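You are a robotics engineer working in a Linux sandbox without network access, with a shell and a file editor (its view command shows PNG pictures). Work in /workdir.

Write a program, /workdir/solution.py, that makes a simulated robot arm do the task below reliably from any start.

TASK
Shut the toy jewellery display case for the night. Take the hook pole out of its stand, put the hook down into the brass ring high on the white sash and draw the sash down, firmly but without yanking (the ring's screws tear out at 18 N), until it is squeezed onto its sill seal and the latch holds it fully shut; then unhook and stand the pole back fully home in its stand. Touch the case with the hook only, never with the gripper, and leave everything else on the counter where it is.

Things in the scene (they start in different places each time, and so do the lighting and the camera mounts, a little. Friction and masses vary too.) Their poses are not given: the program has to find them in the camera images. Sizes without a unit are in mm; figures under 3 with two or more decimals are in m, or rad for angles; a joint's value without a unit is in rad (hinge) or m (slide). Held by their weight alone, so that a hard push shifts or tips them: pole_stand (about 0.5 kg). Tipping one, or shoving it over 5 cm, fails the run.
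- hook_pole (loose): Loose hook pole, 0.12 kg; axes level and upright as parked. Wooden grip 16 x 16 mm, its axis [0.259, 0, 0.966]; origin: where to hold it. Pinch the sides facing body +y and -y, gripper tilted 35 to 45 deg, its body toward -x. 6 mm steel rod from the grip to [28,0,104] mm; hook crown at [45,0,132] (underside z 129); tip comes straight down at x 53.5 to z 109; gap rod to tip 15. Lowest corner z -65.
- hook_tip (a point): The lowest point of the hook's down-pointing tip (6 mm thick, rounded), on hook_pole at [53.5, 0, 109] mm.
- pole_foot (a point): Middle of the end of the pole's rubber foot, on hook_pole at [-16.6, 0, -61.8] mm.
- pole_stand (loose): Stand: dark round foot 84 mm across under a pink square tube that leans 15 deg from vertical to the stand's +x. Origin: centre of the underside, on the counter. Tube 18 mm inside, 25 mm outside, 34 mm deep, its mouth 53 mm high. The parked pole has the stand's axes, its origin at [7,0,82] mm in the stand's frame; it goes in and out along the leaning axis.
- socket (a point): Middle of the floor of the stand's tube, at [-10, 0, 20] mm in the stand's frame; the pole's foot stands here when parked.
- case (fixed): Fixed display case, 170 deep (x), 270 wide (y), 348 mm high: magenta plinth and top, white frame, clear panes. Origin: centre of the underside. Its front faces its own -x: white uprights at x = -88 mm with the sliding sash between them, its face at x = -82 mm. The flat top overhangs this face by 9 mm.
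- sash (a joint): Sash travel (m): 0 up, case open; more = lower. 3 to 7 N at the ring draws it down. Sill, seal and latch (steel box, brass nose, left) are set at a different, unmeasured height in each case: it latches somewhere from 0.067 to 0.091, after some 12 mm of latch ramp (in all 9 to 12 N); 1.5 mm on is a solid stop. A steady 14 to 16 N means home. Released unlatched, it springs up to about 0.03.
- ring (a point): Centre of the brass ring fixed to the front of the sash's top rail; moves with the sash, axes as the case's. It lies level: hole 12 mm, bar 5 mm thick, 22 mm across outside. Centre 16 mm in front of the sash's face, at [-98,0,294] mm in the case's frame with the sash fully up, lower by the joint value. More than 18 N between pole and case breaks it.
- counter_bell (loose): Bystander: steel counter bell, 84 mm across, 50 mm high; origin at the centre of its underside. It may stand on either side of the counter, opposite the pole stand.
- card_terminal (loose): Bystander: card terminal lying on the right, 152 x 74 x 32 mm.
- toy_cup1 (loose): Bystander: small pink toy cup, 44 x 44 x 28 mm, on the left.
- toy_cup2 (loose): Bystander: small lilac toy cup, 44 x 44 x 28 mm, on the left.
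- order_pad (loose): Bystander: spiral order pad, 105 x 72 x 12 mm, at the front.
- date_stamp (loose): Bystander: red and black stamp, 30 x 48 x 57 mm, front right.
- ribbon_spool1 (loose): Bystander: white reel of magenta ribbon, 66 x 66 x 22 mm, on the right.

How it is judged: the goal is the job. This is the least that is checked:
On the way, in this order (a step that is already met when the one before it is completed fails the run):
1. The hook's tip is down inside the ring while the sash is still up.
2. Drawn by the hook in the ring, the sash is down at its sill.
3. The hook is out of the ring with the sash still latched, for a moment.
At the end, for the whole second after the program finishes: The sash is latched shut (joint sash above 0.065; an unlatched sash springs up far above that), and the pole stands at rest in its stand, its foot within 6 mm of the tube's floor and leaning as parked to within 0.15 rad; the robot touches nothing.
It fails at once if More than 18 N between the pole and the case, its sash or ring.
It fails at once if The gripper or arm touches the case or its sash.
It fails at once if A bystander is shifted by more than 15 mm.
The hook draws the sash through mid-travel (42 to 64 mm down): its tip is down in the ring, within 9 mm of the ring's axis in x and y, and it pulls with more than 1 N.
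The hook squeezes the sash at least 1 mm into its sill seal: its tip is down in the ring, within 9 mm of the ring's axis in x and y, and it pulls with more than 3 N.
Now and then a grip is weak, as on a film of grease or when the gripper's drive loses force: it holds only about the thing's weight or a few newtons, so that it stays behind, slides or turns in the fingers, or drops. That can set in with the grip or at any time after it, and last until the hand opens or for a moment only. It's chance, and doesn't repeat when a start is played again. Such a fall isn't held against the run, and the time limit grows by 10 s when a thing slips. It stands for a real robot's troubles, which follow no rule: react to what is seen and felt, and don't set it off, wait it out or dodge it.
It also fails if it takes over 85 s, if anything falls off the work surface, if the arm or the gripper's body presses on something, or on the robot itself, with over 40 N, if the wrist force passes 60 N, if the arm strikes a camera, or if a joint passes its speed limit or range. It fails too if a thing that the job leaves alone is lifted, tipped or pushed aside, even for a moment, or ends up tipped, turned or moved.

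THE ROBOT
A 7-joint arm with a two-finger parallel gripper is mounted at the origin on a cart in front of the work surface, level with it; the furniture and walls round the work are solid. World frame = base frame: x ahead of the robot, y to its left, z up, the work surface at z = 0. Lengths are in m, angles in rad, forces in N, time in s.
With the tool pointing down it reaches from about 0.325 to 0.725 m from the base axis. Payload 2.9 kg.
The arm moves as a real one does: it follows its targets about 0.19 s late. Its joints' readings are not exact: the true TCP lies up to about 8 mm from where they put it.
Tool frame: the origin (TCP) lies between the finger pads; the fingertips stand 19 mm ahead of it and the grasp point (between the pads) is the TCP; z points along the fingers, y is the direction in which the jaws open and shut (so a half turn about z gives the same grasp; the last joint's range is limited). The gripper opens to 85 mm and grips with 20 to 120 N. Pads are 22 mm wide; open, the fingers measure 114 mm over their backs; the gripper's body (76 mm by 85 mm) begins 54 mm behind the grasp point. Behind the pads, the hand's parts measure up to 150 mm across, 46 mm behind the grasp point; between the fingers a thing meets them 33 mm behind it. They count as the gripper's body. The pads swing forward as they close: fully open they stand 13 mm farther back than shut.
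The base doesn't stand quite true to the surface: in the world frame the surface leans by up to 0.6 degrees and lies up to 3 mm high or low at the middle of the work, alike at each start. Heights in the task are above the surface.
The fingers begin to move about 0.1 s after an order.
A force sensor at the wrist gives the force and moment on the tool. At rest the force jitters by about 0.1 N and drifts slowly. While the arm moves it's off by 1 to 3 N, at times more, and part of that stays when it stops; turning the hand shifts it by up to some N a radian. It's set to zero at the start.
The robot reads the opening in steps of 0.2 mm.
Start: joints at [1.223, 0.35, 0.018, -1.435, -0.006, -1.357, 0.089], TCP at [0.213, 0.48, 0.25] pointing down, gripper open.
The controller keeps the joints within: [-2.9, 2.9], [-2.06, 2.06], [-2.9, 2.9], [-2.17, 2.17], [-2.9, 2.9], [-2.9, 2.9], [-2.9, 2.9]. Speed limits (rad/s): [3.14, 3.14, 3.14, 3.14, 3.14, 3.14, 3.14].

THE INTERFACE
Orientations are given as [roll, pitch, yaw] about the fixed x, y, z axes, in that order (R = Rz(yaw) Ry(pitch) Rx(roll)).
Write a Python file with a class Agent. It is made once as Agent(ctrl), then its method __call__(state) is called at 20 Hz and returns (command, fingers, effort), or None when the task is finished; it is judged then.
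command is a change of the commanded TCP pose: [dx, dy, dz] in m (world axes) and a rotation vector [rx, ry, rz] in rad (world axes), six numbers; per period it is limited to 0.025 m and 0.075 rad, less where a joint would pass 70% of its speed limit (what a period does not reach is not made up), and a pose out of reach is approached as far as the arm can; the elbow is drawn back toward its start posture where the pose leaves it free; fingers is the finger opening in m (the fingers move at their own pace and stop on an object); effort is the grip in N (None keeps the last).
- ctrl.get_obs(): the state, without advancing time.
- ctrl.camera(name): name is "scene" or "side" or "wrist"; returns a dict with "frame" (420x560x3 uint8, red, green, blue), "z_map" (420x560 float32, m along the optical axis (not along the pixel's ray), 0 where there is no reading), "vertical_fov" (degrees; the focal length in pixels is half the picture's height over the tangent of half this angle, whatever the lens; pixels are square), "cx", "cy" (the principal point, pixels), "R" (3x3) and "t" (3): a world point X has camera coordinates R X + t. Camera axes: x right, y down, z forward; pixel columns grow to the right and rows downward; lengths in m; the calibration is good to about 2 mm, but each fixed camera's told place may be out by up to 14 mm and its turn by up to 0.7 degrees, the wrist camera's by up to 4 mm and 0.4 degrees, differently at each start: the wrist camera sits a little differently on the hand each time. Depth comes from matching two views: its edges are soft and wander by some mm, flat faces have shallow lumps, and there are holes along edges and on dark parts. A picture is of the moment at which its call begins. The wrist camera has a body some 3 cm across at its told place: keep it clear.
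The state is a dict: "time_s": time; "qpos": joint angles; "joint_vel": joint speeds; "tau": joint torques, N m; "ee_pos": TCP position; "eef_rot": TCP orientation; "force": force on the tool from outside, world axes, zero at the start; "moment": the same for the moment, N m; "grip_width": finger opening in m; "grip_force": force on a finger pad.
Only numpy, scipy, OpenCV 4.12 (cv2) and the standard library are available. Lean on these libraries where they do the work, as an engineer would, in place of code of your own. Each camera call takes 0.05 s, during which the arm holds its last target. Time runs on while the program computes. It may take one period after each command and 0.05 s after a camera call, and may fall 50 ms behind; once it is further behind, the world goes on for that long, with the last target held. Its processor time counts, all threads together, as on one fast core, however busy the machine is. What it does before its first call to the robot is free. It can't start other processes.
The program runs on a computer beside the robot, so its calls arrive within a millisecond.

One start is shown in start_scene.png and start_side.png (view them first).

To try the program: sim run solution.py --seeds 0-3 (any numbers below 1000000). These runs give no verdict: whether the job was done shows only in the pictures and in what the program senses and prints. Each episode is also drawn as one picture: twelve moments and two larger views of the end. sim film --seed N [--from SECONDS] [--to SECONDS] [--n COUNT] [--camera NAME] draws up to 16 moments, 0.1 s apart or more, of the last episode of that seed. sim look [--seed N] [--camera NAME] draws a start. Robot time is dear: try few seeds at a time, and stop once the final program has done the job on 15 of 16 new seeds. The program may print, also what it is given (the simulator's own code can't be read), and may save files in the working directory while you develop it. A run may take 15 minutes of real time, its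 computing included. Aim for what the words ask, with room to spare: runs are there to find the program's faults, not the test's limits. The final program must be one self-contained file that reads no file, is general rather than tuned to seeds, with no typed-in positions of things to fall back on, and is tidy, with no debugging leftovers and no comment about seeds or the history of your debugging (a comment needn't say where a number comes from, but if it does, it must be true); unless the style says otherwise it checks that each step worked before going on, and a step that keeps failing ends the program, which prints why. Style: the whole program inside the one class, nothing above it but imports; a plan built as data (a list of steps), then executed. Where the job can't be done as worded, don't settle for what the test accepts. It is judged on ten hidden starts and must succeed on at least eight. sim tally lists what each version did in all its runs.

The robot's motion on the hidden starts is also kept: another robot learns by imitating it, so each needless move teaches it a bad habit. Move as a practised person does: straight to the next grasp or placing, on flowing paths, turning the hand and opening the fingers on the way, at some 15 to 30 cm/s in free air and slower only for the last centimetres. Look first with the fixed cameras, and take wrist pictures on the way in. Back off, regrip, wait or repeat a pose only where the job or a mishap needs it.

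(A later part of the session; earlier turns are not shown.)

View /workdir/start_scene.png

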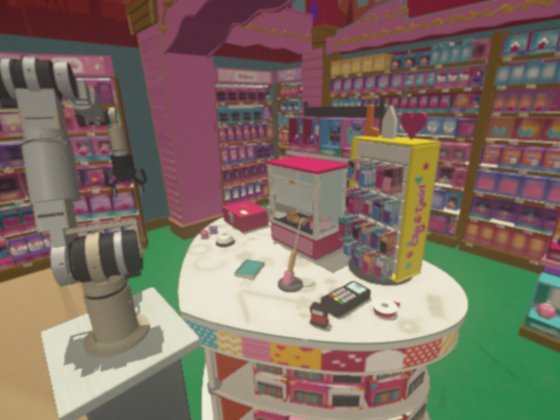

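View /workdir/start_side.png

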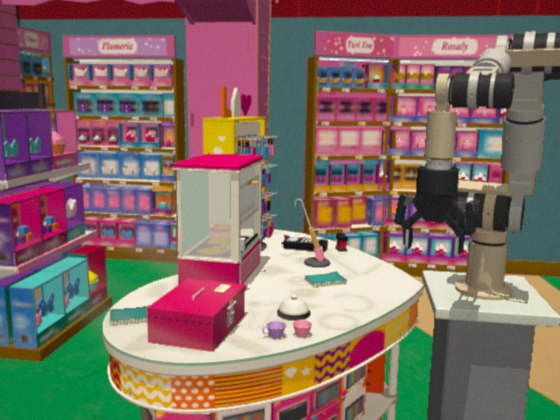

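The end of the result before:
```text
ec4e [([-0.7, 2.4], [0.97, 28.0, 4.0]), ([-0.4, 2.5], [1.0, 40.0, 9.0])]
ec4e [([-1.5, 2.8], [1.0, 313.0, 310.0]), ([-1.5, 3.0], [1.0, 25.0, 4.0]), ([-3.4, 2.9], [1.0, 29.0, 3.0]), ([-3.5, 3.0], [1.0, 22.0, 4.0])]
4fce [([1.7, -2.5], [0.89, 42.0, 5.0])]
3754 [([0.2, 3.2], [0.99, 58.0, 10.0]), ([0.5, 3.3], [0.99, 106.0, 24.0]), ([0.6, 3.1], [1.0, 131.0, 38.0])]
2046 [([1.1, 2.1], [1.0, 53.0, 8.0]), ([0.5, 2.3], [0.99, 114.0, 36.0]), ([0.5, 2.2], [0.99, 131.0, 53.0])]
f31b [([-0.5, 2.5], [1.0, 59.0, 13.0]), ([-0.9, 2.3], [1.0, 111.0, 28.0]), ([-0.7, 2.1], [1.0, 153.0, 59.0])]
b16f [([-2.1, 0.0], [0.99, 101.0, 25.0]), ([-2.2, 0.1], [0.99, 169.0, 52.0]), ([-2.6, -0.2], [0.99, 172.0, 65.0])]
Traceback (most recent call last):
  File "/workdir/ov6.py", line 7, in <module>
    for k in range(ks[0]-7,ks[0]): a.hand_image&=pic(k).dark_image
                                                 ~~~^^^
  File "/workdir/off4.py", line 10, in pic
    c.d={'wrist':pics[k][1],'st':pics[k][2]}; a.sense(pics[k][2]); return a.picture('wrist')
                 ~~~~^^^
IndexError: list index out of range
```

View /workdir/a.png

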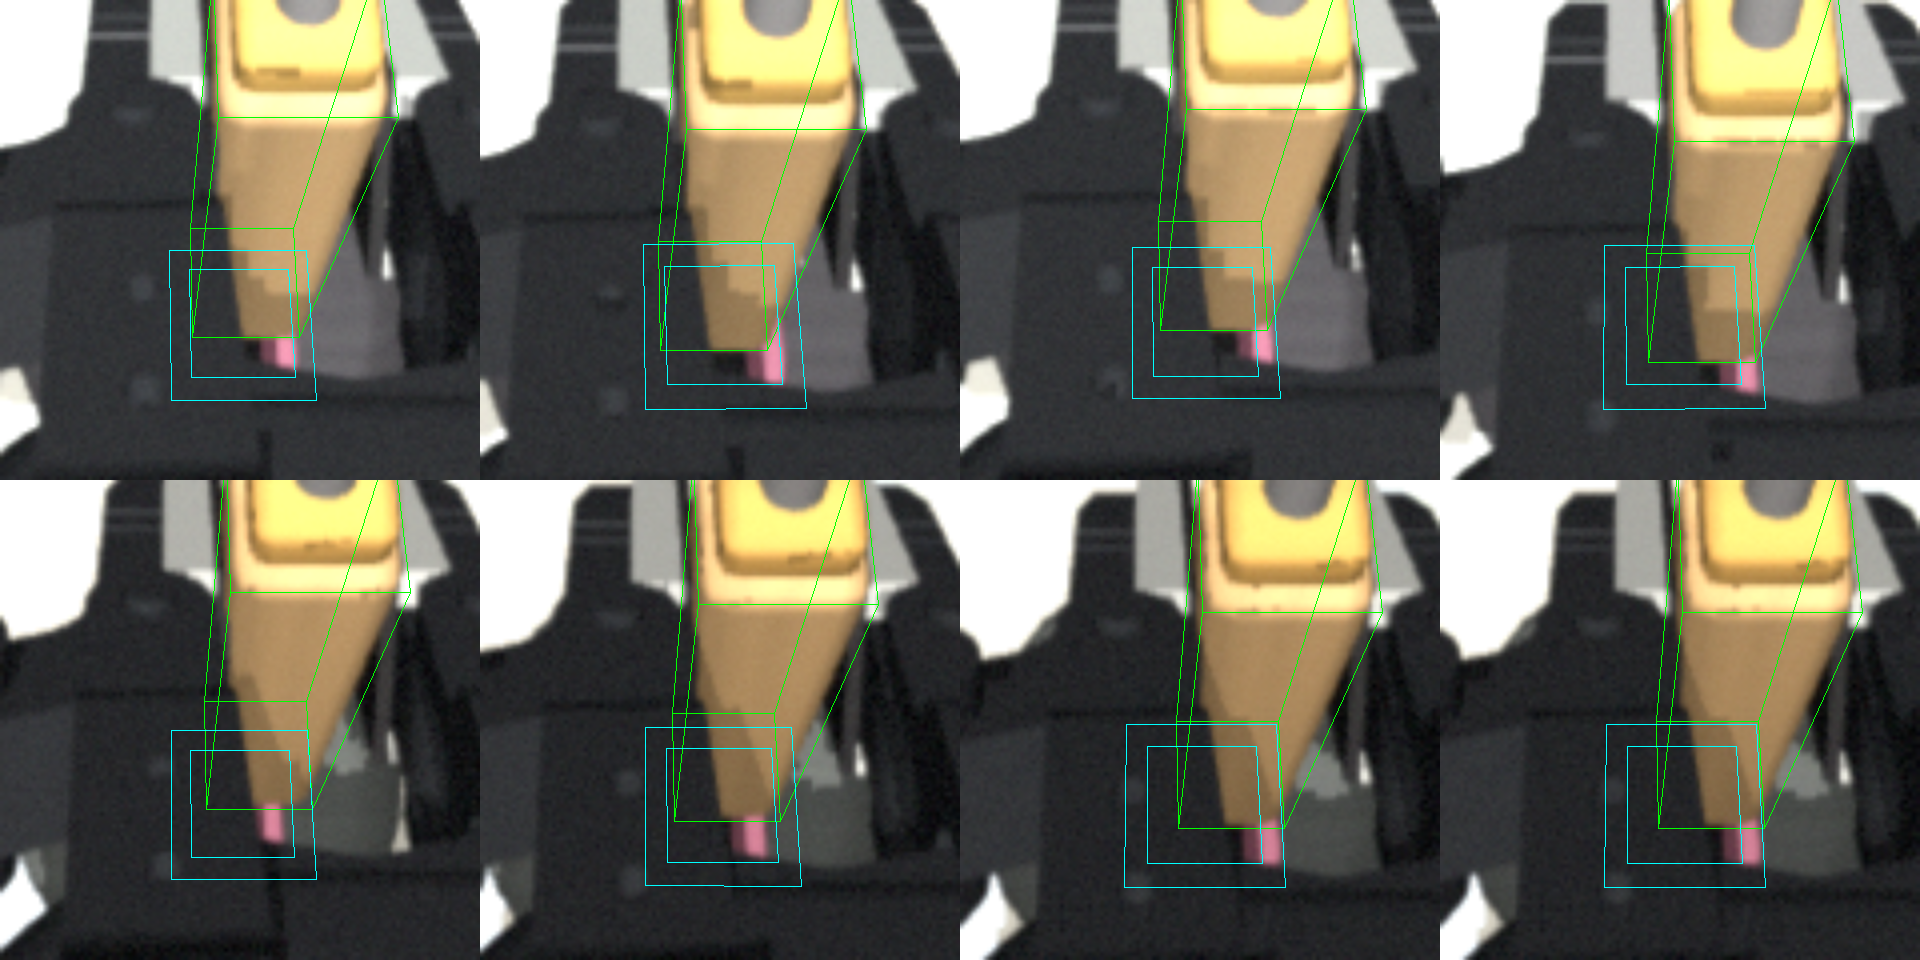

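```bash
cd /workdir && wc -l v3_notes.py && cat v3_notes.py | sed -n 1,520p
```

```bash
cd /workdir && cat v3_notes.py | sed -n 521,1300p
```

```text
1212 v3_notes.py
from collections import Counter, deque
from functools import cached_property
from itertools import product
from types import SimpleNamespace

import cv2
import numpy as np
from numpy.linalg import inv, norm
from scipy.optimize import least_squares
from scipy.spatial import cKDTree
from scipy.spatial.transform import Rotation


class Agent:
    """Shuts the display case with the hook pole and parks the pole again.

    The plan is a list of steps. Each step is a generator that yields once per control period
    and raises Mishap when its check fails; the plan is then rebuilt from where the pole is.
    Poses are 4x4 matrices in the world frame unless said otherwise; units are m, rad, N, s.
    """

    DT = 0.05
    UP = np.array([0.0, 0.0, 1.0])
    TRIES = 5
    LAG = np.array([1, 2, 3, 4, 4, 3, 2, 1]) / 20  # the arm's pose as a mean of its last targets

    # The pole in its own frame. `self.stand` is the pose that a properly parked pole has, so
    # the stand's tube is described in this frame too, by distances along AXIS.
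    LEAN = np.radians(15)
    AXIS = np.array([np.sin(LEAN), 0.0, np.cos(LEAN)])
    ACROSS = np.array([[np.cos(LEAN), 0.0, -np.sin(LEAN)], [0.0, 1.0, 0.0]]).T
    TIP = np.array([0.0535, 0.0, 0.109])
    CROWN = np.array([0.045, 0.0, 0.129])
    FOOT = np.array([-0.0166, 0.0, -0.0618])
    WIRE = np.array([[10, 0, 37], [32.5, 0, 121.5], [36.5, 0, 129], [45, 0, 132],
                     [51.5, 0, 128.5], [53.5, 0, 122], [53.5, 0, 112]]) / 1000
    FERRULE_TOP, TUBE_MOUTH, TUBE_BASE = 0.041, -0.030, -0.074
    TUBE_DEPTH, PARKED_HEIGHT = 0.034, 0.082

    # The ring in the case's frame, and how far the tip is below its centre while pulling.
    RING = np.array([-0.098, 0.0, 0.294])
    HOOKED_DEPTH = 0.0175
    HOME_PULL = 14.9

    # The hand: usual tilt and hold on the pole, and spheres (x, y, z, radius) round its
    # body with the fingers no more than NARROW apart.
    TILT, HOLD = np.radians(36), 0.006
    HAND = np.array([[0, 38, -34, 15], [0, -38, -34, 15], [0, 49, -68, 18], [0, -49, -68, 18],
                     [0, 0, -95, 46], [0, 0, -140, 46], [0, 0, -190, 46], [0, 0, -240, 50],
                     [0, 0, -294, 72], [73, -12, -124, 24]]) / 1000
    SHOULDER, WRIST = np.array([0.0, 0.0, 0.228]), np.array([0.0, 0.0, -0.294])
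    WIDE, NARROW, EMPTY = 0.085, 0.040, 0.008
    GENTLE, FIRM = 20.0, 100.0

    class Mishap(Exception):
        """A step did not work."""

    class Miss(Mishap):
        """A step did not work, but the pole is still properly in the hand."""

    class Lost(Mishap):
        """The fingers hold something, but it is not known how."""

    def __init__(self, ctrl):
        self.ctrl = ctrl
        self.script = self.execute()
        self.fingers, self.effort = self.WIDE, self.GENTLE
        self.trail = None
        self.servo, self.error, self.errors = True, np.zeros(6), deque(maxlen=9)
        self.forces, self.zero = deque(maxlen=10), np.zeros(3)
        self.camera_offset = 0.0
        self.case = self.ring = self.stand = self.pole = None
        self.held = None        # the pole's pose in the tool frame, None when the hand is empty
        self.support = "stand"  # what else the pole is on: "stand", "ring", "counter" or None
        self.latched = False
        self.gripped, self.sightings = None, 0  # `held` as first gripped; pictures that agree on it
        self.hand_image = False                 # the pixels that have stayed dark since the grip
        self.turn = self.misses = 0             # for parking: quarter turns; failed tries
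        self.views, self.seen = [], None        # the fixed cameras' pictures; the last search's

    def __call__(self, state):
        self.sense(state)
        self.forces.append(state["force"])
        if self.trail is None:
            self.trail = deque([self.hand] * 5, maxlen=5)
            self.orders = deque([self.hand] * len(self.LAG), maxlen=len(self.LAG))
            self.sent = self.due = self.hand
            self.sent_at = self.now - self.DT
        if next(self.script, "finished") == "finished":
            return None
        return self.command(), self.fingers, self.effort

    # ------------------------------------------------------------------ the plan

    def execute(self):
        plan = [self.survey, self.reach_for_pole, self.grip, self.draw_out] + self.rest_of_job()
        failures = Counter()
        while plan:
            step = plan.pop(0)
            try:
                plan += (yield from step()) or []
            except self.Mishap as why:
                failures[step.__name__] += 1
                print(f"{self.now:.1f} s, {step.__name__}: {why}")
                if failures[step.__name__] >= self.TRIES:
                    print(f"Giving up: {step.__name__} keeps failing.")
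                    return
                self.halt()
                plan = self.remedy(step, plan, why)
        print(f"{self.now:.1f} s: the sash is latched and the pole is back in its stand.")

    def rest_of_job(self):
        """The steps that follow once the pole is in the hand and clear of its stand."""
        shutting = [self.carry_to_ring, self.hook_ring, self.draw_sash, self.unhook]
        return ([] if self.latched else shutting) + self.parking()

    def parking(self):
        return [self.carry_to_stand, self.insert, self.let_go, self.check_pole]

    def remedy(self, step, rest, why):
        """The plan after a mishap: try again, or rest the pole somewhere and take it afresh."""
        if isinstance(why, self.Miss):
            if step in (self.carry_to_ring, self.hook_ring):
                return self.rest_of_job()
            return ([self.draw_sash] if step == self.unhook else []) + [step] + rest
        if self.held is None:
            return [self.let_go, self.check_pole]
        if self.support:
            return [self.ease_off, self.let_go, self.check_pole]
        if isinstance(why, self.Lost) or self.parking_turn(self.held) is None:
            return [self.lay_down, self.let_go, self.check_pole]
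        return self.parking()

    # ------------------------------------------------------------------ the steps

    def survey(self):
        """Finds the case and the parked pole roughly, with the fixed cameras."""
        yield
        self.views = [self.picture("scene"), self.picture("side")]
        for pic in self.views:
            pic.points[:, 2] = self.heights(pic, pic.points)
        self.case = self.find_case()
        self.ring = self.case @ self.pose(self.RING)
        self.pole = self.stand = self.find_parked_pole()
        self.calibrate_wrist_camera()
        self.note("case", self.case)
        self.note("pole", self.pole)

    def reach_for_pole(self):
        """Swings over to the parked pole, taking wrist pictures on the way down to it."""
        def above(back, up, less_tilt):
            return self.pole @ self.pose((-back, 0, up)) @ self.grasp(tilt=self.TILT - less_tilt)

        goal = above(0.045, 0.12, 0.12)
        start, end = self.hand[:3, 3], goal[:3, 3]
        corner = (start + end) / 2
        corner[:2] *= (norm(start[:2]) + norm(end[:2])) / norm(corner[:2]) - 1
        corner[2] = max(start[2], end[2]) + 0.02
        yield from self.glide(self.curve(corner, goal), 0.28)
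        yield from self.glide([above(0.035, 0.09, 0.08)], 0.16)
        self.see_parked_pole(self.picture("wrist"))
        yield from self.glide([above(0.015, 0.04, 0.02)], 0.14)
        pic = self.picture("wrist")
        self.see_stand(pic, (0.005, 0.1))
        self.pole = self.moved(self.pole, 0, self.UP * (self.yaw(self.stand) - self.yaw(self.pole)))
        self.pole, match = self.refine_pole(pic, self.pole, [0.005] * 3 + [0.02, 0.02, 0.01])
        self.note("parked", self.pole, match)
        if match < 0.7:
            raise self.Mishap("the pole does not look as expected")
        self.fingers = self.NARROW
        yield from self.glide([above(0.003, 0.008, 0)], 0.11)
        yield from self.glide([above(0, 0, 0)], 0.05)

    def grip(self):
        """Closes the fingers on the pole."""
        self.fingers = 0.026
        yield from self.settle(0.002, 0.8)
        # Close gently, so that the pole lines up with the pads before they bite.
        for self.fingers in (0.022, 0.019, 0.016, 0.013, 0.0):
            yield from self.pause(self.DT)
        for _ in range(14):
            if self.state["grip_force"] > 5:
                self.effort = min(self.FIRM, self.effort + 40)
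            yield from self.pause(self.DT)
            if self.state["grip_force"] > self.FIRM / 2:
                break
        else:
            raise self.Mishap("the grip does not build up")
        self.effort = self.FIRM
        if not self.EMPTY < self.state["grip_width"] < 0.018:
            raise self.Mishap("the fingers did not close flat on the grip")
        self.held = self.gripped = self.squared(inv(self.hand) @ self.pole)
        self.sightings, self.hand_image = 0, True

    def draw_out(self):
        """Draws the pole out along the tube and checks that it comes along."""
        turn = self.turn_in_stand(self.hand @ self.held)
        yield from self.glide([self.over_stand(0.036, turn), self.over_stand(0.052, turn)], 0.1)
        self.see_held_pole(0.009)
        yield from self.glide([self.over_stand(0.066, turn)], 0.14)
        self.support = None

    def carry_to_ring(self):
        """Carries the hook to above the ring, measuring the ring on the way down to it."""
        goal = self.tip_at(0.04, 0.08)
        start = self.trail[-1][:3, 3]
        corner = np.r_[0.8 * start[:2] + 0.2 * goal[:2, 3], goal[2, 3]]
        path = self.clear_of_case(self.curve(corner, goal))
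        yield from self.glide(path[:6], 0.25)
        self.see_held_pole(0.012)
        yield from self.glide(path[6:], 0.25)
        self.see_ring(self.see_held_pole(0.012), 0.05)
        yield from self.glide([self.tip_at(0.017, 0.048)], 0.11)
        if not self.see_ring(self.see_held_pole(0.012), 0.05):
            raise self.Miss("the ring is not in sight")

    def hook_ring(self):
        """Lowers the tip through the ring until the hook's crown bears on it."""
        yield from self.glide([self.tip_at(0.003, 0.021)], 0.09)
        yield from self.glide([self.tip_at(0, 0.015), self.tip_at(0, 0.008)], 0.04)
        self.see_held_pole(0.012)
        yield from self.glide([self.tip_at(0, 0.007)], 0.04)
        self.support = "ring"
        self.tare()
        bearing, free_depth = 0, -0.02
        while bearing < 3 and self.tip_depth() < self.HOOKED_DEPTH + 0.012:
            bearing = bearing + 1 if self.load()[2] > 1.8 else 0
            if not bearing:
                free_depth = self.tip_depth()
            if abs(free_depth) < 0.001:
                self.note("tip", inv(self.ring) @ self.hand @ self.held @ self.pose(self.TIP))
            if 0.008 < free_depth < 0.014 and norm(self.load()) < 1.2:
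                self.tare()
            if norm(self.load()) > 9:
                break
            astray = norm(self.point(self.TIP)[:2] - self.ring[:2, 3]) > 0.002
            yield from self.nudge(-self.UP, 0.006 if astray and free_depth < -0.003 else 0.03)
        self.note("bearing %.4f" % free_depth)
        if bearing < 3 or free_depth < 0.010:
            self.see_held_pole(0.012 if free_depth > 0.010 else np.inf)
            yield from self.lift_tip(0.004)
            self.support = None
            raise self.Miss("the tip did not go into the ring")

    def draw_sash(self):
        """Draws the sash down: briskly at first, then by feel over the latch and into the seal."""
        self.servo = False
        travels, pulls, steady, on_ramp = deque(maxlen=6), deque(maxlen=6), 0, False
        looked, deadline = self.now, self.now + 15
        while steady < 4 or np.ptp(travels) > 0.0003:
            pull = norm(self.load())
            pulls.append(pull)
            travels.append(self.sash_travel())
            steady = steady + 1 if pull > self.HOME_PULL - 0.9 else 0
            on_ramp |= pull > (7.5 if travels[-1] > 0.045 else 10) or travels[-1] > 0.072
            if on_ramp:
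                # Motion that is ordered but not yet made will add to the pull at the solid stop.
                pending = max(2500 * (self.due[2, 3] - self.sent[2, 3]), pull - pulls[0])
                speed = np.clip(0.004 * (self.HOME_PULL - pull - pending), -0.02, 0.012)
            else:
                speed = np.interp(travels[-1], [0.036, 0.046], [0.05, 0.016])
            if travels[-1] > 0.105 or self.now > deadline:
                raise self.Mishap("the sash does not come home")
            yield from self.nudge(-self.UP, speed)
            if self.now > looked + 0.5 and pull < 11:
                looked = self.now
                self.see_held_pole(0.015)
        self.ring[2, 3] = self.point(self.TIP)[2] + self.HOOKED_DEPTH + 0.0015
        self.note("home %.4f pull %.1f" % (travels[-1], pull))
        if travels[-1] < 0.06:
            raise self.Mishap("the sash is stuck above its sill")
        print(f"{self.now:.1f} s: sash home, {travels[-1] * 1000:.0f} mm down, at {pull:.1f} N")

    def unhook(self):
        """Lifts the hook straight out and sees that the ring stays down before drawing back."""
        while True:
            yield from self.lift_tip(0.022)
            pic = self.see_held_pole(np.inf)
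            if self.tip_depth() < -0.015:
                break
        self.note("ring points %d tip %.4f" % (np.sum(norm(pic.points[pic.tan] - self.ring[:3, 3], axis=1) < 0.016), self.tip_depth()))
        if np.sum(norm(pic.points[pic.tan] - self.ring[:3, 3], axis=1) < 0.016) < 15:
            raise self.Miss("the sash has not stayed down")
        self.latched, self.support = True, None
        yield from self.glide([self.tip_at(0.035, 0.045)], 0.16)

    def carry_to_stand(self):
        """Carries the pole to above the tube."""
        self.turn = self.parking_turn(self.held)
        if self.turn is None:
            raise self.Mishap("the pole cannot be parked as it is held")
        self.misses = 0
        path = self.route(self.over_stand(0.072, self.turn))
        yield from self.glide(path[:6], 0.24)
        self.see_held_pole(np.inf)
        yield from self.glide(path[6:-1] + [self.over_stand(0.072, self.turn)], 0.2)

    def insert(self):
        """Lines the foot up with the tube by sight and lowers it until it meets the floor.

        There is only 1 mm of play, and the arm strays when it turns back, so every try is one
        long descent.
        """
        axis, across = self.stand[:3, :3] @ self.AXIS, self.stand[:3, :3] @ self.ACROSS
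        if self.turn or self.misses:
            yield from self.look_at_tube()
        # After two misses, try round the spot where the tube is seen.
        angle = 2 * np.pi * self.misses / 3
        aside = 0.0012 * (self.misses > 1) * np.array([np.cos(angle), np.sin(angle)])
        shift = across @ aside
        for height, speed in ((0.050, 0.06), (0.042, 0.03), (0.038, 0.015)):
            yield from self.glide([self.moved(self.over_stand(height, self.turn), shift)], speed)
            self.see_stand(self.see_held_pole(np.inf), (0.003, 0.01))
        yield from self.glide([self.moved(self.over_stand(0.037, self.turn), shift)], 0.015)
        self.tare()
        while self.load() @ axis < 2:
            yield from self.lower_foot(aside)
            if self.foot_height() < 0.005:
                return
            # An edge that has only just caught slips in under the pressure.
            yield from self.pause(0.3)
        yield from self.glide([self.over_stand(0.066, self.turn)], 0.08)
        self.support, self.misses = None, self.misses + 1
        raise self.Miss("the pole has caught on the tube")

    def let_go(self):
        """Opens the fingers and draws the hand back."""
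        if self.held is not None:
            self.pole = self.hand @ self.held
        self.held, self.hand_image, self.servo = None, False, True
        self.fingers, self.effort = self.NARROW, self.GENTLE
        yield from self.pause(0.25)
        if self.hand[2, 3] < 0.24:
            yield from self.glide([self.stand_off(self.trail[-1], 0.02)], 0.12)
            self.fingers = 0.065
            yield from self.glide([self.stand_off(self.trail[-1], 0.05)], 0.18)

    def check_pole(self):
        """Finds out where the pole is, and returns the steps that remain."""
        yield from self.pause(0.25)
        yield from self.look_for_pole()
        foot = self.place(inv(self.stand) @ self.pole, self.FOOT) - self.FOOT
        crown = self.place(inv(self.ring) @ self.pole, self.CROWN)
        self.note("found", self.pole)
        self.note("foot", self.pose(foot))
        if norm(foot @ self.ACROSS) < 0.012 and foot @ self.AXIS < self.TUBE_DEPTH - 0.004:
            if self.latched and foot @ self.AXIS < 0.004 and self.turn_in_stand(self.pole) == 0:
                return []
            self.support, rest = "stand", [self.draw_out, self.go_on]
        elif norm(crown[:2]) < 0.025 and self.place(self.pole, self.CROWN)[2] > 0.16:
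            self.support = "ring"
            rest = [self.straighten_on_ring, self.draw_sash, self.unhook] + self.parking()
        else:
            self.support, rest = "counter", [self.lift_off_counter]
        print(f"{self.now:.1f} s: taking the pole again from the {self.support}")
        return [self.reach_again, self.grip] + rest

    # ------------------------------------------------------------------ the steps after a mishap

    def go_on(self):
        """Goes on with the job if the pole is held the usual way, else parks it for a new grip."""
        yield from ()
        usual = norm(self.change(inv(self.held), self.grasp())[3:]) < 0.25
        return self.rest_of_job() if usual else self.parking()

    def ease_off(self):
        """Takes the load off a slipped pole, so that its support carries it alone."""
        if self.support == "ring":
            for _ in range(60):
                if self.load()[2] < 1.5:
                    break
                yield from self.nudge(self.UP, 0.04)
        self.halt()

    def look_for_pole(self):
        """Looks from where the hand is, then from above the likely places in turn."""
        if self.see_pole():
            return
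        self.fingers = self.WIDE
        last = self.place(self.pole, self.WIRE[0])
        front, stand = self.place(self.case, np.array([-0.2, 0.0, 0.0])), self.stand[:3, 3]
        for spot in (last, front, stand, 2 * front - stand):
            # Beside the case, look from farther out, so that its corner hides nothing.
            aside = self.place(inv(self.case), spot)[1]
            y = spot[1] + 0.06 * np.sign(aside) * (0.1 < abs(aside) < 0.2)
            lookout = self.pose((min(0.9 * spot[0], front[0]), y, 0.25)) @ self.grasp(tilt=0.3)
            yield from self.glide(self.route(lookout), 0.25)
            yield from self.pause(0.3)
            if self.see_pole():
                return
        raise self.Mishap("the pole is nowhere in sight")

    def reach_again(self):
        """Brings the open hand round the pole wherever it has come to rest."""
        for _ in range(3):
            grasp, expected = self.choose_grasp(), self.pole
            self.fingers = self.WIDE if self.support == "stand" else self.NARROW
            yield from self.glide(self.route(self.stand_off(self.pole @ grasp, 0.055)), 0.22)
            yield from self.settle(0.004, 0.6)
            if not self.see_pole() and not self.see_grip(self.seen):
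                raise self.Mishap("the pole is no longer where it was seen")
            goal = self.drawn_back(self.pole @ grasp)
            free = self.support != "counter" or self.room(goal, self.clutter(self.seen), True) > 0
            if free and self.apart(self.pole, expected) < 0.015:
                break
        else:
            raise self.Mishap("the pole does not keep still")
        if self.support == "stand":
            self.see_stand(self.seen, (0.005, 0.05))
        self.fingers = self.NARROW
        yield from self.glide([self.stand_off(goal, 0.012)], 0.09)
        yield from self.glide([goal], 0.03)

    def straighten_on_ring(self):
        """Swings the pole, gripped as it hung, back to upright about the ring."""
        hanging = self.hand @ self.held
        crown = self.place(hanging, self.CROWN)
        upright = self.pose(crown, self.UP * self.yaw(self.ring))
        pivot = hanging @ self.pose(self.CROWN)
        self.ring[2, 3] = crown[2] - 0.0025
        to_tool = self.pose(-self.CROWN) @ inv(self.held)
        swing = [self.between(pivot, upright, share) @ to_tool for share in np.linspace(0.2, 1, 5)]
        yield from self.glide(swing, 0.05)
        yield from self.glide([self.tip_at(0, 0.004 - self.HOOKED_DEPTH)], 0.02)
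        yield from self.settle(0.0015, 0.8)
        self.see_held_pole(0.015)

    def lift_off_counter(self):
        """Lifts the pole, then parks it, or lays it down where it can be gripped better."""
        # A pole that stands leaning on the case is drawn away from it as it rises.
        upright = (self.pole[:3, :3] @ self.AXIS)[2]
        away = self.UP - upright * self.case[:3, 0]
        yield from self.glide([self.moved(self.trail[-1], 0.05 * away)], 0.1)
        self.see_held_pole(np.inf)
        self.support, self.gripped = None, self.held
        if self.parking_turn(self.held) is None:
            return [self.lay_down, self.let_go, self.check_pole]
        return self.parking()

    def look_at_tube(self):
        """Holds the pole back and to one side, so that neither it nor the fingers hide the tube."""
        over = self.over_stand(0.072, self.turn)
        side, back = over[:3, 1], np.cross(over[:3, 1], self.UP)
        yield from self.glide([over, self.moved(over, 0.045 * side + 0.07 * back)], 0.14)
        yield from self.settle(0.005, 0.6)
        self.see_stand(self.see_held_pole(np.inf), (0.005, 0.02))
        yield from self.glide([self.over_stand(0.072, self.turn)], 0.12)

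    def lay_down(self):
        """Lays the pole on a free part of the counter."""
        goal = self.choose_resting_place()
        yield from self.glide(self.route(self.moved(goal, 0.05 * self.UP)), 0.2)
        yield from self.glide([self.moved(goal, 0.015 * self.UP)], 0.08)
        yield from self.pause(0.2)
        self.tare()
        while self.load()[2] < 2.5 and self.hand[2, 3] > goal[2, 3] + 0.002:
            yield from self.nudge(-self.UP, 0.02)
        self.halt()

    # ------------------------------------------------------------------ choosing poses

    def grasp(self, side=0, tilt=TILT, hold=HOLD):
        """The tool's pose in the pole's frame; `side` counts quarter turns about the grip.

        The pole is held a little toward the fingertips, so that the tube shows past the palm.
        """
        pinch = hold * self.AXIS - 0.005 * self.ACROSS[:, 0]
        return (self.quarter_turns(side) @ self.pose(pinch, (0, -tilt, 0))
                @ self.pose(turn=(np.pi, 0, 0)))

    def quarter_turns(self, count):
        return self.pose(turn=self.AXIS * count * np.pi / 2)

    def turn_in_stand(self, pole):
        turn = Rotation.from_matrix(self.stand[:3, :3].T @ pole[:3, :3]).as_rotvec()
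        return round(turn @ self.AXIS / (np.pi / 2)) % 4

    def over_stand(self, height, turn, held=None):
        """The tool's pose that puts the foot `height` above the tube's floor."""
        pole = self.stand @ self.pose(height * self.AXIS) @ self.quarter_turns(turn)
        return pole @ inv(self.held if held is None else held)

    def tip_at(self, back, up):
        """The tool's pose that puts the upright pole's tip in front of and above the ring."""
        return self.ring @ self.pose(np.array([-back, 0, up]) - self.TIP) @ inv(self.held)

    def stand_off(self, tool, distance):
        away = self.UP - tool[:3, 2]
        return self.moved(tool, distance * away / norm(away))

    def drawn_back(self, tool):
        """The tool's pose, drawn back along the fingers until they clear counter and case."""
        corners = np.array(list(product((-0.011, 0.011), (-0.024, 0.024), [0.019])))
        counter = self.counter_height()
        if self.support == "counter":
            counter = self.place(self.pole, self.FOOT)[2] - 0.008
        back = (counter + 0.002 - self.place(tool, corners)[:, 2].min()) / max(0.3, -tool[2, 2])
        if self.support == "ring":
            local = inv(self.case) @ tool
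            excess = self.place(local, corners)[:, 0].max() + 0.093
            back = max(back, excess / max(0.3, local[0, 2]))
        return tool @ self.pose((0, 0, -max(0, back)))

    def counter_height(self):
        return self.stand[2, 3] - self.PARKED_HEIGHT

    def parking_turn(self, held):
        """How many quarter turns off its proper way round a pole so held can be parked."""
        if norm(self.change(inv(held), self.grasp())[3:]) < 0.15:
            return 0
        for turn in (0, 1, 3, 2):
            tool = self.over_stand(0, turn, held)
            if tool[2, 3] > self.stand[2, 3] - 0.008 and self.room(tool, self.surroundings) > 0.008:
                return turn
        return None

    def choose_grasp(self):
        if self.support == "ring":
            return self.grasp(tilt=np.radians(33), hold=0.012)
        if self.support == "stand":
```

```text
            turn = self.turn_in_stand(self.pole)
            if turn == 0 or self.room(self.pole @ self.grasp(), self.surroundings) > 0.008:
                return self.grasp()
            for side in (1, 3):
                if (self.room(self.pole @ self.grasp(side), self.surroundings) > 0.008
                        and self.parking_turn(inv(self.grasp(side))) not in (turn, None)):
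                    return self.grasp(side)
            raise self.Mishap("there is no room to turn the pole the right way round")
        # On the counter: best a grasp that lets the pole be parked, else any that there is room
        # for. Next to the case the hand may have to lean over sideways a little.
        clutter, fallback = self.clutter(self.seen), None
        tilts, holds = np.radians([36, 48, 60, 75, 90, 105]), (0.008, 0.02, -0.01, -0.03, -0.04)
        sides = [side for side in range(4)
                 if any((self.pole @ self.grasp(side, tilt))[2, 2] < -0.7 for tilt in tilts)]
        for flip, lean, tilt, hold, side in product((0, np.pi), (0, 0.12, -0.12, 0.22, -0.22),
                                                    tilts, holds, sides):
            grasp = self.grasp(side + lean, tilt, hold) @ self.pose(turn=(0, 0, flip))
            tool = self.drawn_back(self.pole @ grasp)
            if tool[2, 2] > -0.7 or abs(tool[2, 1]) > 0.6 or self.room(tool, clutter, True) < 0.004:
                continue
            if self.parking_turn(inv(tool) @ self.pole @ self.quarter_turns(lean)) is not None:
                return grasp
            fallback = grasp if fallback is None else fallback
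            if lean or flip:
                break
        if fallback is None:
            raise self.Mishap("there is no room for the hand round the pole")
        return fallback

    def choose_resting_place(self):
        """A tool pose that lays the pole where the hand can lean over its hook end to take it."""
        clutter = self.clutter(keep_stand=True)
        axis = self.held[:3, :3] @ self.AXIS
        level = np.clip(np.arcsin(axis[2]) * np.sign(axis[0]), -0.6, 0.6)
        shaft = np.linspace(self.FOOT, self.CROWN, 10)
        best, best_score = None, -np.inf
        for x, y, yaw in product(np.arange(-0.26, -0.15, 0.02), np.arange(-0.16, 0.17, 0.04),
                                 np.radians([-110, -90, -70, 70, 90, 110])):
            frame = self.case @ self.pose((x, y, 0), self.UP * yaw)
            tool = frame @ self.grasp(tilt=level, hold=0)
            points = self.place(tool @ self.held, shaft)
            tool = self.drawn_back(self.moved(
                tool, self.UP * (self.counter_height() + 0.004 - points[:, 2].min())))
            points = self.place(tool @ self.held, shaft)
            heading = points[-1] - points[0]
            retake = (self.pose(tool[:3, 3], self.UP * np.arctan2(heading[1], heading[0]))
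                      @ self.grasp(tilt=-0.65, hold=0))
            score = min(self.room(tool, clutter, True), self.room(retake, clutter, True) + 0.01,
                        clutter.query(points)[0].min() - 0.015, 0.02)
            score -= 0.005 * norm(self.change(self.hand, tool) * [1, 1, 0, 0.2, 0.2, 0.2])
            if score > best_score:
                best, best_score = tool, score
        return best

    @cached_property
    def surroundings(self):
        return self.clutter()

    def clutter(self, pic=None, keep_stand=False):
        """The things on the counter but for the case and the pole, as a tree of points.

        A wrist picture, if one is given, takes the fixed cameras' place for the low things.
        """
        points = np.vstack([view.points for view in self.views])
        lowest = 0.009 if pic is None else 0.08
        keep = (points[:, 2] > lowest) & (self.case_distance(points) > 0.03)
        at_stand = norm(points[:, :2] - self.stand[:2, 3], axis=1) < 0.08
        keep &= ~at_stand | (keep_stand & (points[:, 2] < 0.06))
        points = points[keep] + self.counter_height() * self.UP
        if pic is not None:
            local = self.place(inv(self.pole), pic.points)
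            keep = (self.heights(pic, pic.points) > 0.007) & self.beyond_hand(pic)
            keep &= np.minimum(self.grip_distance(local), self.wire_distance(local)) > 0.009
            points = np.vstack([points, pic.points[keep]])
        x, y, z = points.T
        points = points[(x > 0.3) & (np.hypot(x, y) < 0.9) & (z < 0.6)]
        crowded = cKDTree(points).query(points, k=6)[0][:, -1] < 0.008
        return cKDTree(points[crowded])

    def case_distance(self, points):
        """Distance from a box round the case; the latch and the ring stand out of its front."""
        q = self.place(inv(self.case), points)
        proud = ((q[:, 1] > 0.09) | (q[:, 2] > 0.18)) * 0.018
        gap = np.c_[abs(q[:, 0]) - 0.091 - proud, abs(q[:, 1]) - 0.14, q[:, 2] - 0.355]
        return norm(np.maximum(gap, 0), axis=1)

    def room(self, tool, clutter, fingers=False):
        """The hand's least distance from everything; negative if the arm cannot go there."""
        wrist = self.place(tool, self.WRIST)
        level_x = tool[:2, 0] + tool[:2, 2] * (tool[2, 0] / (1 - tool[2, 2]))
        twist = level_x @ wrist[:2] / (norm(level_x) * norm(wrist[:2]))
        reach = norm(wrist - self.SHOULDER)
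        if not 0.345 < reach < 0.78 or twist < -0.8 or self.overreach(tool) > 0:
            return -1.0
        spheres = self.HAND
        if fingers:
            tips = [[0, y, z, 0.012] for y in (-0.023, 0.023) for z in (0.006, -0.01)]
            spheres = np.vstack([spheres, tips])
        centres, radii = self.place(tool, spheres[:, :3]), spheres[:, 3]
        gaps = np.minimum(clutter.query(centres)[0], self.case_distance(centres) - 0.004) - radii
        over = centres[:, 2] - radii - self.counter_height()
        return min(gaps.min(), over[:len(self.HAND)].min())

    def overreach(self, tool):
        """How far the arm's wrist is past its limit, which keeps it in front of the case's face."""
        return self.place(inv(self.case) @ tool, self.WRIST)[0] + 0.16

    def clear_of_case(self, path):
        """The path, pushed back from the case's front where the hand or the pole comes close."""
        spheres = np.vstack([self.HAND, [0, 0, 0, 0.03]])
        if self.held is not None:
            ends = self.place(self.held, np.array([self.TIP, self.CROWN, self.FOOT]))
            spheres = np.vstack([spheres, np.c_[ends, [0.01] * 3]])
        out = []
        for tool in path[:-1]:
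            x, y, z = self.place(inv(self.case) @ tool, spheres[:, :3]).T
            beside = np.maximum(abs(y) - 0.15, z - 0.37) - spheres[:, 3]
            excess = np.max(x + spheres[:, 3] + 0.125 - 2 * np.maximum(beside, 0))
            out.append(self.moved(tool, -max(0, excess, self.overreach(tool)) * self.case[:3, 0]))
        return out + path[-1:]

    def route(self, goal):
        """An arc to the goal, the higher the farther the hand goes and the more it turns."""
        start = self.trail[-1]
        gap = self.change(start, goal)
        corner = start[:3, 3] + gap[:3] / 2 + self.UP * 0.08 * norm(gap[:3])
        if norm(gap[3:]) < 0.6 and min(start[2, 3], goal[2, 3]) > 0.11:
            return self.clear_of_case(self.curve(corner, goal))
        top = max(start[2, 3], goal[2, 3], 0.12 + 0.17 * min(norm(gap[3:]), 1))
        ends = [self.moved(T, self.UP * (top - T[2, 3])) for T in (start, goal)]
        return self.clear_of_case([self.between(start, ends[0], 0.4)]
                                  + [self.between(*ends, share) for share in np.linspace(0, 1, 8)]
                                  + [self.between(goal, ends[1], 0.4), goal])

    # ------------------------------------------------------------------ motion

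    def sense(self, state):
        self.state, self.now = state, state["time_s"]
        turn = Rotation.from_euler("xyz", state["eef_rot"]).as_rotvec()
        self.hand = self.pose(state["ee_pos"], turn)

    def periods(self):
        return max(1, round((self.now - self.sent_at) / self.DT))

    def command(self):
        """Steers for the mean of the last few targets, which rounds off starts, stops and corners.

        `due` is where the lagging arm should be by now. The servo takes out a lasting error
        slowly, and stiffens the arm in its own plane only: sideways it would set it swinging.
        """
        self.orders.extend([self.sent] * self.periods())
        behind = self.LAG @ [self.change(self.sent, order) for order in self.orders]
        self.due = self.moved(self.sent, behind[:3], behind[3:])
        step = np.mean([self.change(self.sent, target) for target in self.trail], axis=0)
        step /= max(1, norm(step[:3]) / 0.021, norm(step[3:]) / 0.065)
        self.sent, self.sent_at = self.moved(self.sent, step[:3], step[3:]), self.now
        error = self.change(self.hand, self.due)
        shift, turn = np.split(error - self.error, 2)
        self.error = error
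        # Error along a brisk motion is only a matter of timing.
        lasting = [e - way * (way @ e) / (way @ way + brisk ** 2) for e, way, brisk
                   in zip(np.split(error, 2), np.split(behind, 2), (0.008, 0.02))]
        self.errors.append(np.concatenate(lasting))
        if not self.servo:
            return step
        side = np.cross(self.UP, self.hand[:3, 3]) / norm(self.hand[:2, 3])
        in_plane = np.r_[shift - side * (side @ shift), side * (side @ turn)]
        return step + 0.45 * in_plane + 0.06 * np.median(self.errors, axis=0)

    def tick(self):
        """Lets one period pass, minding that the pole stays in the fingers."""
        yield
        if self.held is not None and self.state["grip_width"] < self.EMPTY:
            self.pole, self.held = self.hand @ self.held, None
            raise self.Mishap("the grip has slid out of the fingers")

    def glide(self, poses, speed):
        """Runs through the poses at an even speed; the next motion follows on without a stop."""
        start, targets, done = self.trail[-1], deque(), 1.0
        for goal in poses:
            gap = self.change(start, goal)
            length = max(norm(gap[:3]) / speed, norm(gap[3:]) / min(1.0, 8 * speed)) / self.DT
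            while done < length:
                targets.append(self.between(start, goal, done / length))
                done += 1
            start, done = goal, done - length
        targets.append(start)
        at_start = norm(self.state["force"])
        while targets:
            for _ in range(min(self.periods(), 2, len(targets))):
                self.trail.append(targets.popleft())
            yield from self.tick()
            forces = norm(self.forces, axis=1)
            if forces[-2:].min() > max(at_start, np.median(forces)) + 8:
                raise self.Mishap("bumped into something")

    def curve(self, corner, goal):
        """A Bezier curve from the present target to the goal, bent toward the corner."""
        start = self.trail[-1]
        bulge = corner - (start[:3, 3] + goal[:3, 3]) / 2
        return [self.moved(self.between(start, goal, u), 2 * u * (1 - u) * bulge)
                for u in np.linspace(0.1, 1, 10)]

    def nudge(self, direction, speed):
        """Moves for one period along the direction, giving way to forces across it."""
        side = self.load() - (self.load() @ direction) * direction
        give = 0.0012 * side * max(0, 1 - 0.8 / max(norm(side), 1e-6))
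        shift = (speed * direction + give) * self.DT
        self.trail.append(self.trail[-1])
        self.trail.extend([self.moved(target, shift) for target in self.trail])
        yield from self.tick()

    def pause(self, seconds):
        for _ in range(round(seconds / self.DT)):
            self.trail.append(self.trail[-1])
            yield from self.tick()

    def settle(self, tolerance, seconds):
        """Lets the arm catch up with its target."""
        end = self.now + seconds
        while norm(self.hand[:3, 3] - self.trail[-1][:3, 3]) > tolerance and self.now < end:
            yield from self.pause(self.DT)

    def halt(self):
        self.trail.extend([self.due] * self.trail.maxlen)

    def lift_tip(self, height):
        """Lifts the tip straight up until it is so high above the ring."""
        self.servo = True
        deadline = self.now + 4
        while self.tip_depth() > -height:
            if self.load()[2] < -7 or self.now > deadline:
                raise self.Mishap("the hook is caught in the ring")
            yield from self.nudge(self.UP, 0.04 if self.tip_depth() > 0.01 else 0.07)

    def lower_foot(self, aside):
        """Lowers the pole, `aside` from the tube's axis, until something stops it."""
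        axis, rim = self.stand[:3, :3] @ self.AXIS, self.TUBE_DEPTH
        while self.load() @ axis < 3 and self.foot_height() > -0.007:
            height = self.foot_height()
            if abs(height - rim + 0.004) < 0.0004:
                self.note("foot", self.pose(self.foot_in_stand() - height * self.AXIS))
            self.support = "stand" if height < rim - 0.01 else None
            if height > rim - 0.006:
                astray = norm(self.foot_in_stand() @ self.ACROSS - aside) > 0.001
                speed = 0.005 if astray else 0.014
            else:
                speed = 0.04 if height > 0.011 else 0.014
            yield from self.nudge(-axis, speed)
        self.note("touch %.4f" % self.foot_height())
        self.halt()

    def load(self):
        return self.state["force"] - self.zero

    def tare(self):
        self.zero = np.median(self.forces, axis=0)

    def point(self, on_pole):
        return self.place(self.hand @ self.held, on_pole)

    def tip_depth(self):
        return self.ring[2, 3] - self.point(self.TIP)[2]

    def sash_travel(self):
        return self.counter_height() + self.RING[2] - self.HOOKED_DEPTH - self.point(self.TIP)[2]

    def foot_in_stand(self):
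        """The foot's offset from the middle of the tube's floor, in the stand's axes."""
        return self.place(inv(self.stand), self.point(self.FOOT)) - self.FOOT

    def foot_height(self):
        return self.foot_in_stand() @ self.AXIS

    # ------------------------------------------------------------------ perception

    def picture(self, name):
        """A camera's picture as world points with colour classes."""
        cam, hand, wrist = self.ctrl.camera(name), self.hand, name == "wrist"
        self.sense(self.ctrl.get_obs())
        depth = cam["z_map"]
        focal = len(depth) / 2 / np.tan(np.radians(cam["vertical_fov"]) / 2)
        lens = np.array([[focal, 0, cam["cx"]], [0, focal, cam["cy"]], [0, 0, 1]])
        to_ray = inv(lens).T @ cam["R"]
        eye = -cam["t"] @ cam["R"] - wrist * self.camera_offset * hand[:3, 1]
        hsv = cv2.cvtColor(cam["frame"], cv2.COLOR_RGB2HSV)
        tan = cv2.inRange(hsv, (8, 80, 30), (27, 255, 255)) > 0
        pink = cv2.medianBlur(cv2.inRange(hsv, (145, 38, 30), (180, 255, 255))
                              | cv2.inRange(hsv, (0, 45, 30), (3, 255, 255)), 3) > 0
< truncated lines 290-394 >
...e, match = self.fit(self.pole @ self.pose(shift + [0.004, 0, 0], (0, 0.07, 0)),
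                                    [(self.thin(points, 70), shape) for points, shape in parts],
                                    [0.01, 0.01, 0.01, 0.003, 0.03, 0.3], (0.004, 0.001))
        self.note("rough", self.pole, match)
        mouth = self.TUBE_MOUTH * self.AXIS
        at_mouth = self.pose(self.place(self.pole, mouth), self.UP * self.yaw(self.pole))
        self.stand = at_mouth @ self.pose(-mouth)

    def see_stand(self, pic, slack):
        """Fits the tube to its depth points and its outline, even if only a corner shows.

        Its height is taken from the counter round it; `slack` is for x and y, and for yaw.
        """
        rise = self.PARKED_HEIGHT - self.heights(pic, self.stand[:3, 3])
        self.stand = self.moved(self.stand, rise * self.UP)
        mouth = self.place(self.stand, self.TUBE_MOUTH * self.AXIS)
        u, v, depth = (mouth - pic.eye) @ inv(pic.to_ray)
        window = np.zeros(pic.depth.shape, np.uint8)
        cv2.circle(window, (round(u / depth), round(v / depth)),
                   round(0.03 / depth / norm(pic.to_ray[0])), 1, -1)
        square = np.ones((3, 3), np.uint8)
        in_front = ((pic.depth > 0) & (pic.depth < depth - 0.012)) | pic.tan_image | self.hand_image
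        edge = cv2.morphologyEx(pic.pink_image.astype(np.uint8), cv2.MORPH_GRADIENT, square)
        v, u = np.nonzero(window & edge & ~cv2.dilate(in_front.astype(np.uint8), square))
        if len(u) < 20:
            return
        rays = self.thin(np.c_[u, v, np.ones(len(u))] @ pic.to_ray, 150)
        tube = pic.points[pic.pink]
        tube = tube[self.tube_distance(self.place(inv(self.stand), tube)) < 0.01]
        parts = [(self.thin(tube, 60), self.tube_distance),
                 (np.vstack([pic.eye, pic.eye + rays]), self.tube_outline)]
        for x, y in ((0, 0), (0.006, 0), (-0.006, 0), (0, 0.006), (0, -0.006)):
            stand, match = self.fit(self.stand @ self.pose((x, y, 0)), parts,
                                    [slack[0], slack[0], 0, 0, 0, slack[1]], (0.002, 0.0007))
            self.note("stand", stand, (match, len(u), len(tube)))
            if match > 0.86:
                self.stand = stand
                return

    def see_case(self, pic):
        """Corrects the case's pose from the front of its plinth, if that is in the picture."""
        points = pic.points[pic.pink]
        x, y, z = self.place(inv(self.case), points).T
        front = (abs(x + 0.088) < 0.03) & (abs(y) < 0.11) & (z > 0.025) & (z < 0.08)
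        if front.sum() > 100 and np.ptp(y[front]) > 0.1:
            parts = [(self.thin(points[front], 150), lambda q: q[:, 0] + 0.088)]
            case, match = self.fit(self.case, parts, [0.02, 0, 0, 0, 0, 0.05], (0.004, 0.001))
            self.note("case", case, match)
            if match > 0.6:
                self.case = case

    def see_ring(self, pic, window):
        """Fits the ring to the brass points near where it is expected."""
        brass = pic.points[pic.tan]
        q = self.place(inv(self.ring), brass)
        q = q[(norm(q, axis=1) < window) & (self.grip_distance(
            self.place(inv(pic.hand @ self.held), brass)) > 0.01)]
        if len(q) < 60:
            return False
        front = q[q[:, 0] < np.percentile(q[:, 0], 3) + 0.012]
        shift = np.median(front, axis=0) + [0.006, 0, -0.002]
        bar = q[((q - shift)[:, 0] < 0.008) & (norm(q - shift, axis=1) < 0.02)]
        if len(bar) < 50 or np.ptp(bar[:, :2], axis=0).min() < 0.01:
            return False
        ring, match = self.fit(self.ring @ self.pose(shift),
                               [(self.place(self.ring, self.thin(bar, 150)), self.ring_distance)],
                               [0.01, 0.01, 0.01, 0, 0, 0], (0.004, 0.001))
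        self.note("ring", ring, (match, len(bar)))
        if match < 0.8:
            return False
        self.ring = ring
        self.case[:2, 3] = self.place(ring, -self.RING)[:2]
        return True

    def see_pole(self):
        """Searches a fresh wrist picture for the pole when it is not in the hand."""
        self.seen = self.picture("wrist")
        self.see_case(self.seen)
        pole = self.find_pole(self.seen)
        if pole is not None:
            self.pole = pole
        return pole is not None

    def see_grip(self, pic):
        """Measures a pole that is roughly known by its wood alone, for when the hook is hidden."""
        wood = pic.points[pic.tan]
        wood = wood[self.grip_distance(self.place(inv(self.pole), wood)) < 0.012]
        if len(wood) < 60:
            return False
        pole, match = self.fit(self.pole, [(self.thin(wood, 120), self.grip_distance)],
                               [0.005] * 3 + [0.05] * 3, (0.004, 0.001), pic.eye)
        if match > 0.8:
            self.pole = pole
        return match > 0.8

    def see_held_pole(self, allowed):
        """Measures the pole in the hand; a mishap if an end has moved more than allowed."""
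        pic = self.picture("wrist")
        self.hand_image &= pic.dark_image
        pole, match = self.refine_pole(pic, pic.hand @ self.held, [0.005] * 3 + [0.04] * 3)
        if match < 0.8:
            self.halt()
            self.pole = pic.hand @ self.held
            pole = self.find_pole(pic)
        if pole is None and self.state["grip_force"] > 0.5:
            raise self.Lost("the pole is not seen in the hand")
        tcp = pic.hand[None, :3, 3]
        if pole is None or self.grip_distance(self.place(inv(pole), tcp))[0] > 0.025:
            self.pole, self.held = self.pole if pole is None else pole, None
            raise self.Mishap("the pole has dropped out of the hand")
        seen = inv(pic.hand) @ pole
        if self.apart(seen, self.squared(seen)) < 0.004:
            seen = self.squared(seen)
        self.sightings = self.sightings + 1 if self.apart(seen, self.held) < 0.0035 else 1
        self.pole, self.held = pole, self.between(self.held, seen, 1 / min(self.sightings, 8))
        slip = self.apart(self.held, self.gripped)
        self.note("held", self.grasp() @ self.held, (match, slip * 1000, self.sightings))
        if slip > allowed:
            raise self.Mishap(f"the pole has slipped {slip * 1000:.0f} mm in the fingers")
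        return pic

    def squared(self, held):
        """The pole's pose in the tool frame, set flat and midway between the pads."""
        faces = held[:3, :3] @ self.ACROSS
        face = faces[:, np.argmax(abs(faces[1]))]
        return self.moved(held, (0, -held[1, 3], 0), np.cross(face, (0, np.sign(face[1]), 0)))

    def apart(self, a, b):
        """How far the pole's ends lie apart between two of its poses."""
        ends = np.array([self.TIP, self.FOOT])
        return norm(self.place(a, ends) - self.place(b, ends), axis=1).max()

    def wire_candidates(self, pic):
        raised = pic.points[:, 2] > self.counter_height() + 0.003
        return raised & ~pic.tan & ~pic.pink & ~pic.counter & self.beyond_hand(pic)

    def refine_pole(self, pic, guess, slack):
        """Fits the pole to the points near the guess; returns the pose and how well it matches."""
        q = self.place(inv(guess), pic.points)
        near = np.flatnonzero((abs(q[:, 1]) < 0.02) & (abs(q[:, 0] - 0.018) < 0.06))
        q, tan = q[near], pic.tan[near]
        # Wood that has slid up stays on the pole's line; the brass ring may be close beside it.
        in_line = self.bar_distance(q, 0, 0.08, 0.008) < 0.004
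        grip = tan & (in_line | (self.grip_distance(q) < 0.012))
        if grip.sum() < 15:
            return guess, 0.0
        slide = (np.percentile(q[grip] @ self.AXIS, 98) - self.FERRULE_TOP) * self.AXIS
        bare = self.wire_candidates(pic)[near] & ((q - slide) @ self.AXIS > self.FERRULE_TOP)
        wire = near[bare][self.wire_distance(q[bare] - slide) < 0.011]
        if len(wire) < 8:
            return guess, 0.0
        parts = [(self.thin(pic.points[near[grip]], 90), self.grip_distance),
                 (self.thin(pic.points[wire], 70), self.wire_distance)]
        away = self.ACROSS @ (-self.place(inv(guess), pic.eye) @ self.ACROSS)
        for push in (0.001, 0.008):
            start = guess @ self.pose(slide + push * away / norm(away))
            pole, match = self.fit(start, parts, slack, (0.001,), pic.eye)
            if match > 0.85:
                break
        return pole, match

    def find_pole(self, pic):
        """Finds the pole in any attitude: its axis from the wood, its way round from the hook."""
        q = self.place(inv(self.case), pic.points)
        outside = (q[:, 0] < -0.089) | (abs(q[:, 1]) > 0.145)
        pic.counter = self.heights(pic, pic.points) < 0.004
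        tree = cKDTree(pic.points[outside & self.wire_candidates(pic)])
        probes = np.vstack([np.linspace(self.WIRE[0], self.WIRE[1], 8)[1:], self.WIRE[2:]])
        best, best_score = None, 0.33
        for wood in self.blobs(pic, pic.tan & outside & (pic.points[:, 2] > -0.02))[:4]:
            centre = wood.mean(axis=0)
            axes = np.linalg.svd(wood - centre, full_matrices=False)[2]
            length, width, _ = np.ptp((wood - centre) @ axes.T, axis=0)
            if not 0.03 < length < 0.115 or width > 0.028:
                continue
            sight = (centre - pic.eye) - ((centre - pic.eye) @ axes[0]) * axes[0]
            for axis in (axes[0], -axes[0]):
                top = np.percentile((wood - centre) @ axis, 99)
                origin = centre + 0.007 * sight / norm(sight) + (top - self.FERRULE_TOP) * axis
                turn = Rotation.align_vectors([axis, sight], [self.AXIS, self.ACROSS[:, 0]])[0]
                pole, match = self.fit(self.pose(origin, turn.as_rotvec()),
                                       [(self.thin(wood, 120), self.grip_distance)],
                                       [0.005] * 3 + [0.3] * 3, (0.003, 0.001))
                rod = self.place(pole, probes[:4])
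                if match < 0.7 or np.median(tree.query(rod)[0]) > 0.012:
                    continue
                pole, match = self.refine_pole(pic, pole, [0.005] * 3 + [0.1] * 3)
                for side in range(4):
                    turned = pole @ self.quarter_turns(side)
                    gaps = tree.query(self.place(turned, probes))[0]
                    score = (match * np.mean(np.exp(-(gaps / 0.006) ** 2))
                             - 0.03 * norm(self.change(self.pole, turned)[3:]))
                    if score > best_score:
                        best, best_score = turned, score
        if best is None:
            return None
        self.note("search", best, best_score)
        return self.refine_pole(pic, best, [0.005] * 3 + [0.1] * 3)[0]

    def fit(self, guess, parts, slack, scales, eye=None):
        """Robust fit of shapes to points; `slack` says how freely each of the six axes may move.

        Returns the pose and the share of the points that lie on their shape (on a side that
        faces the eye, if one is given).
        """
        slack = np.array(slack, float)
        parts = [(self.place(inv(guess), points), shape) for points, shape in parts if len(points)]

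        def offset(x):
            return self.pose(x[:3] * slack[:3], x[3:] * slack[3:])

        def misfit(x):
            T = offset(x)
            return np.concatenate([shape((q - T[:3, 3]) @ T[:3, :3]) for q, shape in parts])

        x = np.zeros(6)
        for scale in scales:
            x = least_squares(lambda x: np.r_[np.arcsinh(2 * misfit(x) / scale) / 2, x], x,
                              loss="soft_l1", diff_step=1e-3, xtol=3e-3, ftol=3e-3, max_nfev=10).x
        gaps = misfit(x)
        match = abs(gaps) < 0.002
        if eye is not None:
            parts = [(q + 0.003 * (self.place(inv(guess), eye) - q), shape) for q, shape in parts]
            match &= misfit(x) > gaps
        return guess @ offset(x), match.mean()

    @staticmethod
    def thin(points, count):
        return points[::max(1, len(points) // count)]

    def note(self, *args):
        pass

    # ------------------------------------------------------------------ shapes, as signed distances

    def bar_distance(self, q, low, high, half_width):
        d = np.c_[abs(q @ self.ACROSS) - half_width,
                  abs(q @ self.AXIS - (low + high) / 2) - (high - low) / 2]
        return norm(np.maximum(d, 0), axis=1) + np.minimum(d.max(axis=1), 0)

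    def grip_distance(self, q):
        return np.minimum(self.bar_distance(q, -0.064, 0.0325, 0.008),
                          self.bar_distance(q, 0.030, self.FERRULE_TOP, 0.0065))

    def wire_distance(self, q):
        run = np.diff(self.WIRE, axis=0)
        off = q[:, None] - self.WIRE[:-1]
        share = np.clip((off * run).sum(axis=2) / (run * run).sum(axis=1), 0, 1)
        return norm(off - share[..., None] * run, axis=2).min(axis=1) - 0.003

    def tube_distance(self, q):
        return np.maximum(self.bar_distance(q, self.TUBE_BASE, self.TUBE_MOUTH, 0.0125),
                          -self.bar_distance(q, self.TUBE_MOUTH - self.TUBE_DEPTH, 0.0, 0.009))

    def tube_outline(self, q):
        """By how much the sight lines from q[0] through the other points miss the tube's walls."""
        outer = self.off_axis(q, np.linspace(self.TUBE_BASE, self.TUBE_MOUTH, 8))
        inner = self.off_axis(q, self.TUBE_MOUTH - np.array([0, self.TUBE_DEPTH]))
        return np.maximum(outer.min(axis=0) - 0.0125, 0.009 - inner.max(axis=0))

    def off_axis(self, q, levels):
        """The half width of the square about the axis that each sight line meets at each level."""
        eye, rays = q[0], q[1:] - q[0]
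        reach = (levels[:, None] - eye @ self.AXIS) / (rays @ self.AXIS)
        return abs(eye @ self.ACROSS + reach[..., None] * (rays @ self.ACROSS)).max(axis=2)

    @staticmethod
    def ring_distance(q):
        return np.hypot(np.hypot(q[:, 0], q[:, 1]) - 0.0085, q[:, 2]) - 0.0025

    # ------------------------------------------------------------------ poses

    @staticmethod
    def pose(position=(0, 0, 0), turn=(0, 0, 0)):
        T = np.eye(4)
        T[:3, :3], T[:3, 3] = Rotation.from_rotvec(turn).as_matrix(), position
        return T

    @staticmethod
    def place(T, points):
        return points @ T[:3, :3].T + T[:3, 3]

    @staticmethod
    def yaw(T):
        return np.arctan2(-T[0, 1], T[1, 1])

    @staticmethod
    def change(a, b):
        """The shift and the rotation vector, in world axes, that take pose a to pose b."""
        return np.r_[b[:3, 3] - a[:3, 3], Rotation.from_matrix(b[:3, :3] @ a[:3, :3].T).as_rotvec()]

    def moved(self, T, shift, turn=(0, 0, 0)):
        out = self.pose(T[:3, 3] + shift, turn)
        out[:3, :3] = out[:3, :3] @ T[:3, :3]
        return out

    def between(self, a, b, share):
        step = self.change(a, b) * share
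        return self.moved(a, step[:3], step[3:])
```

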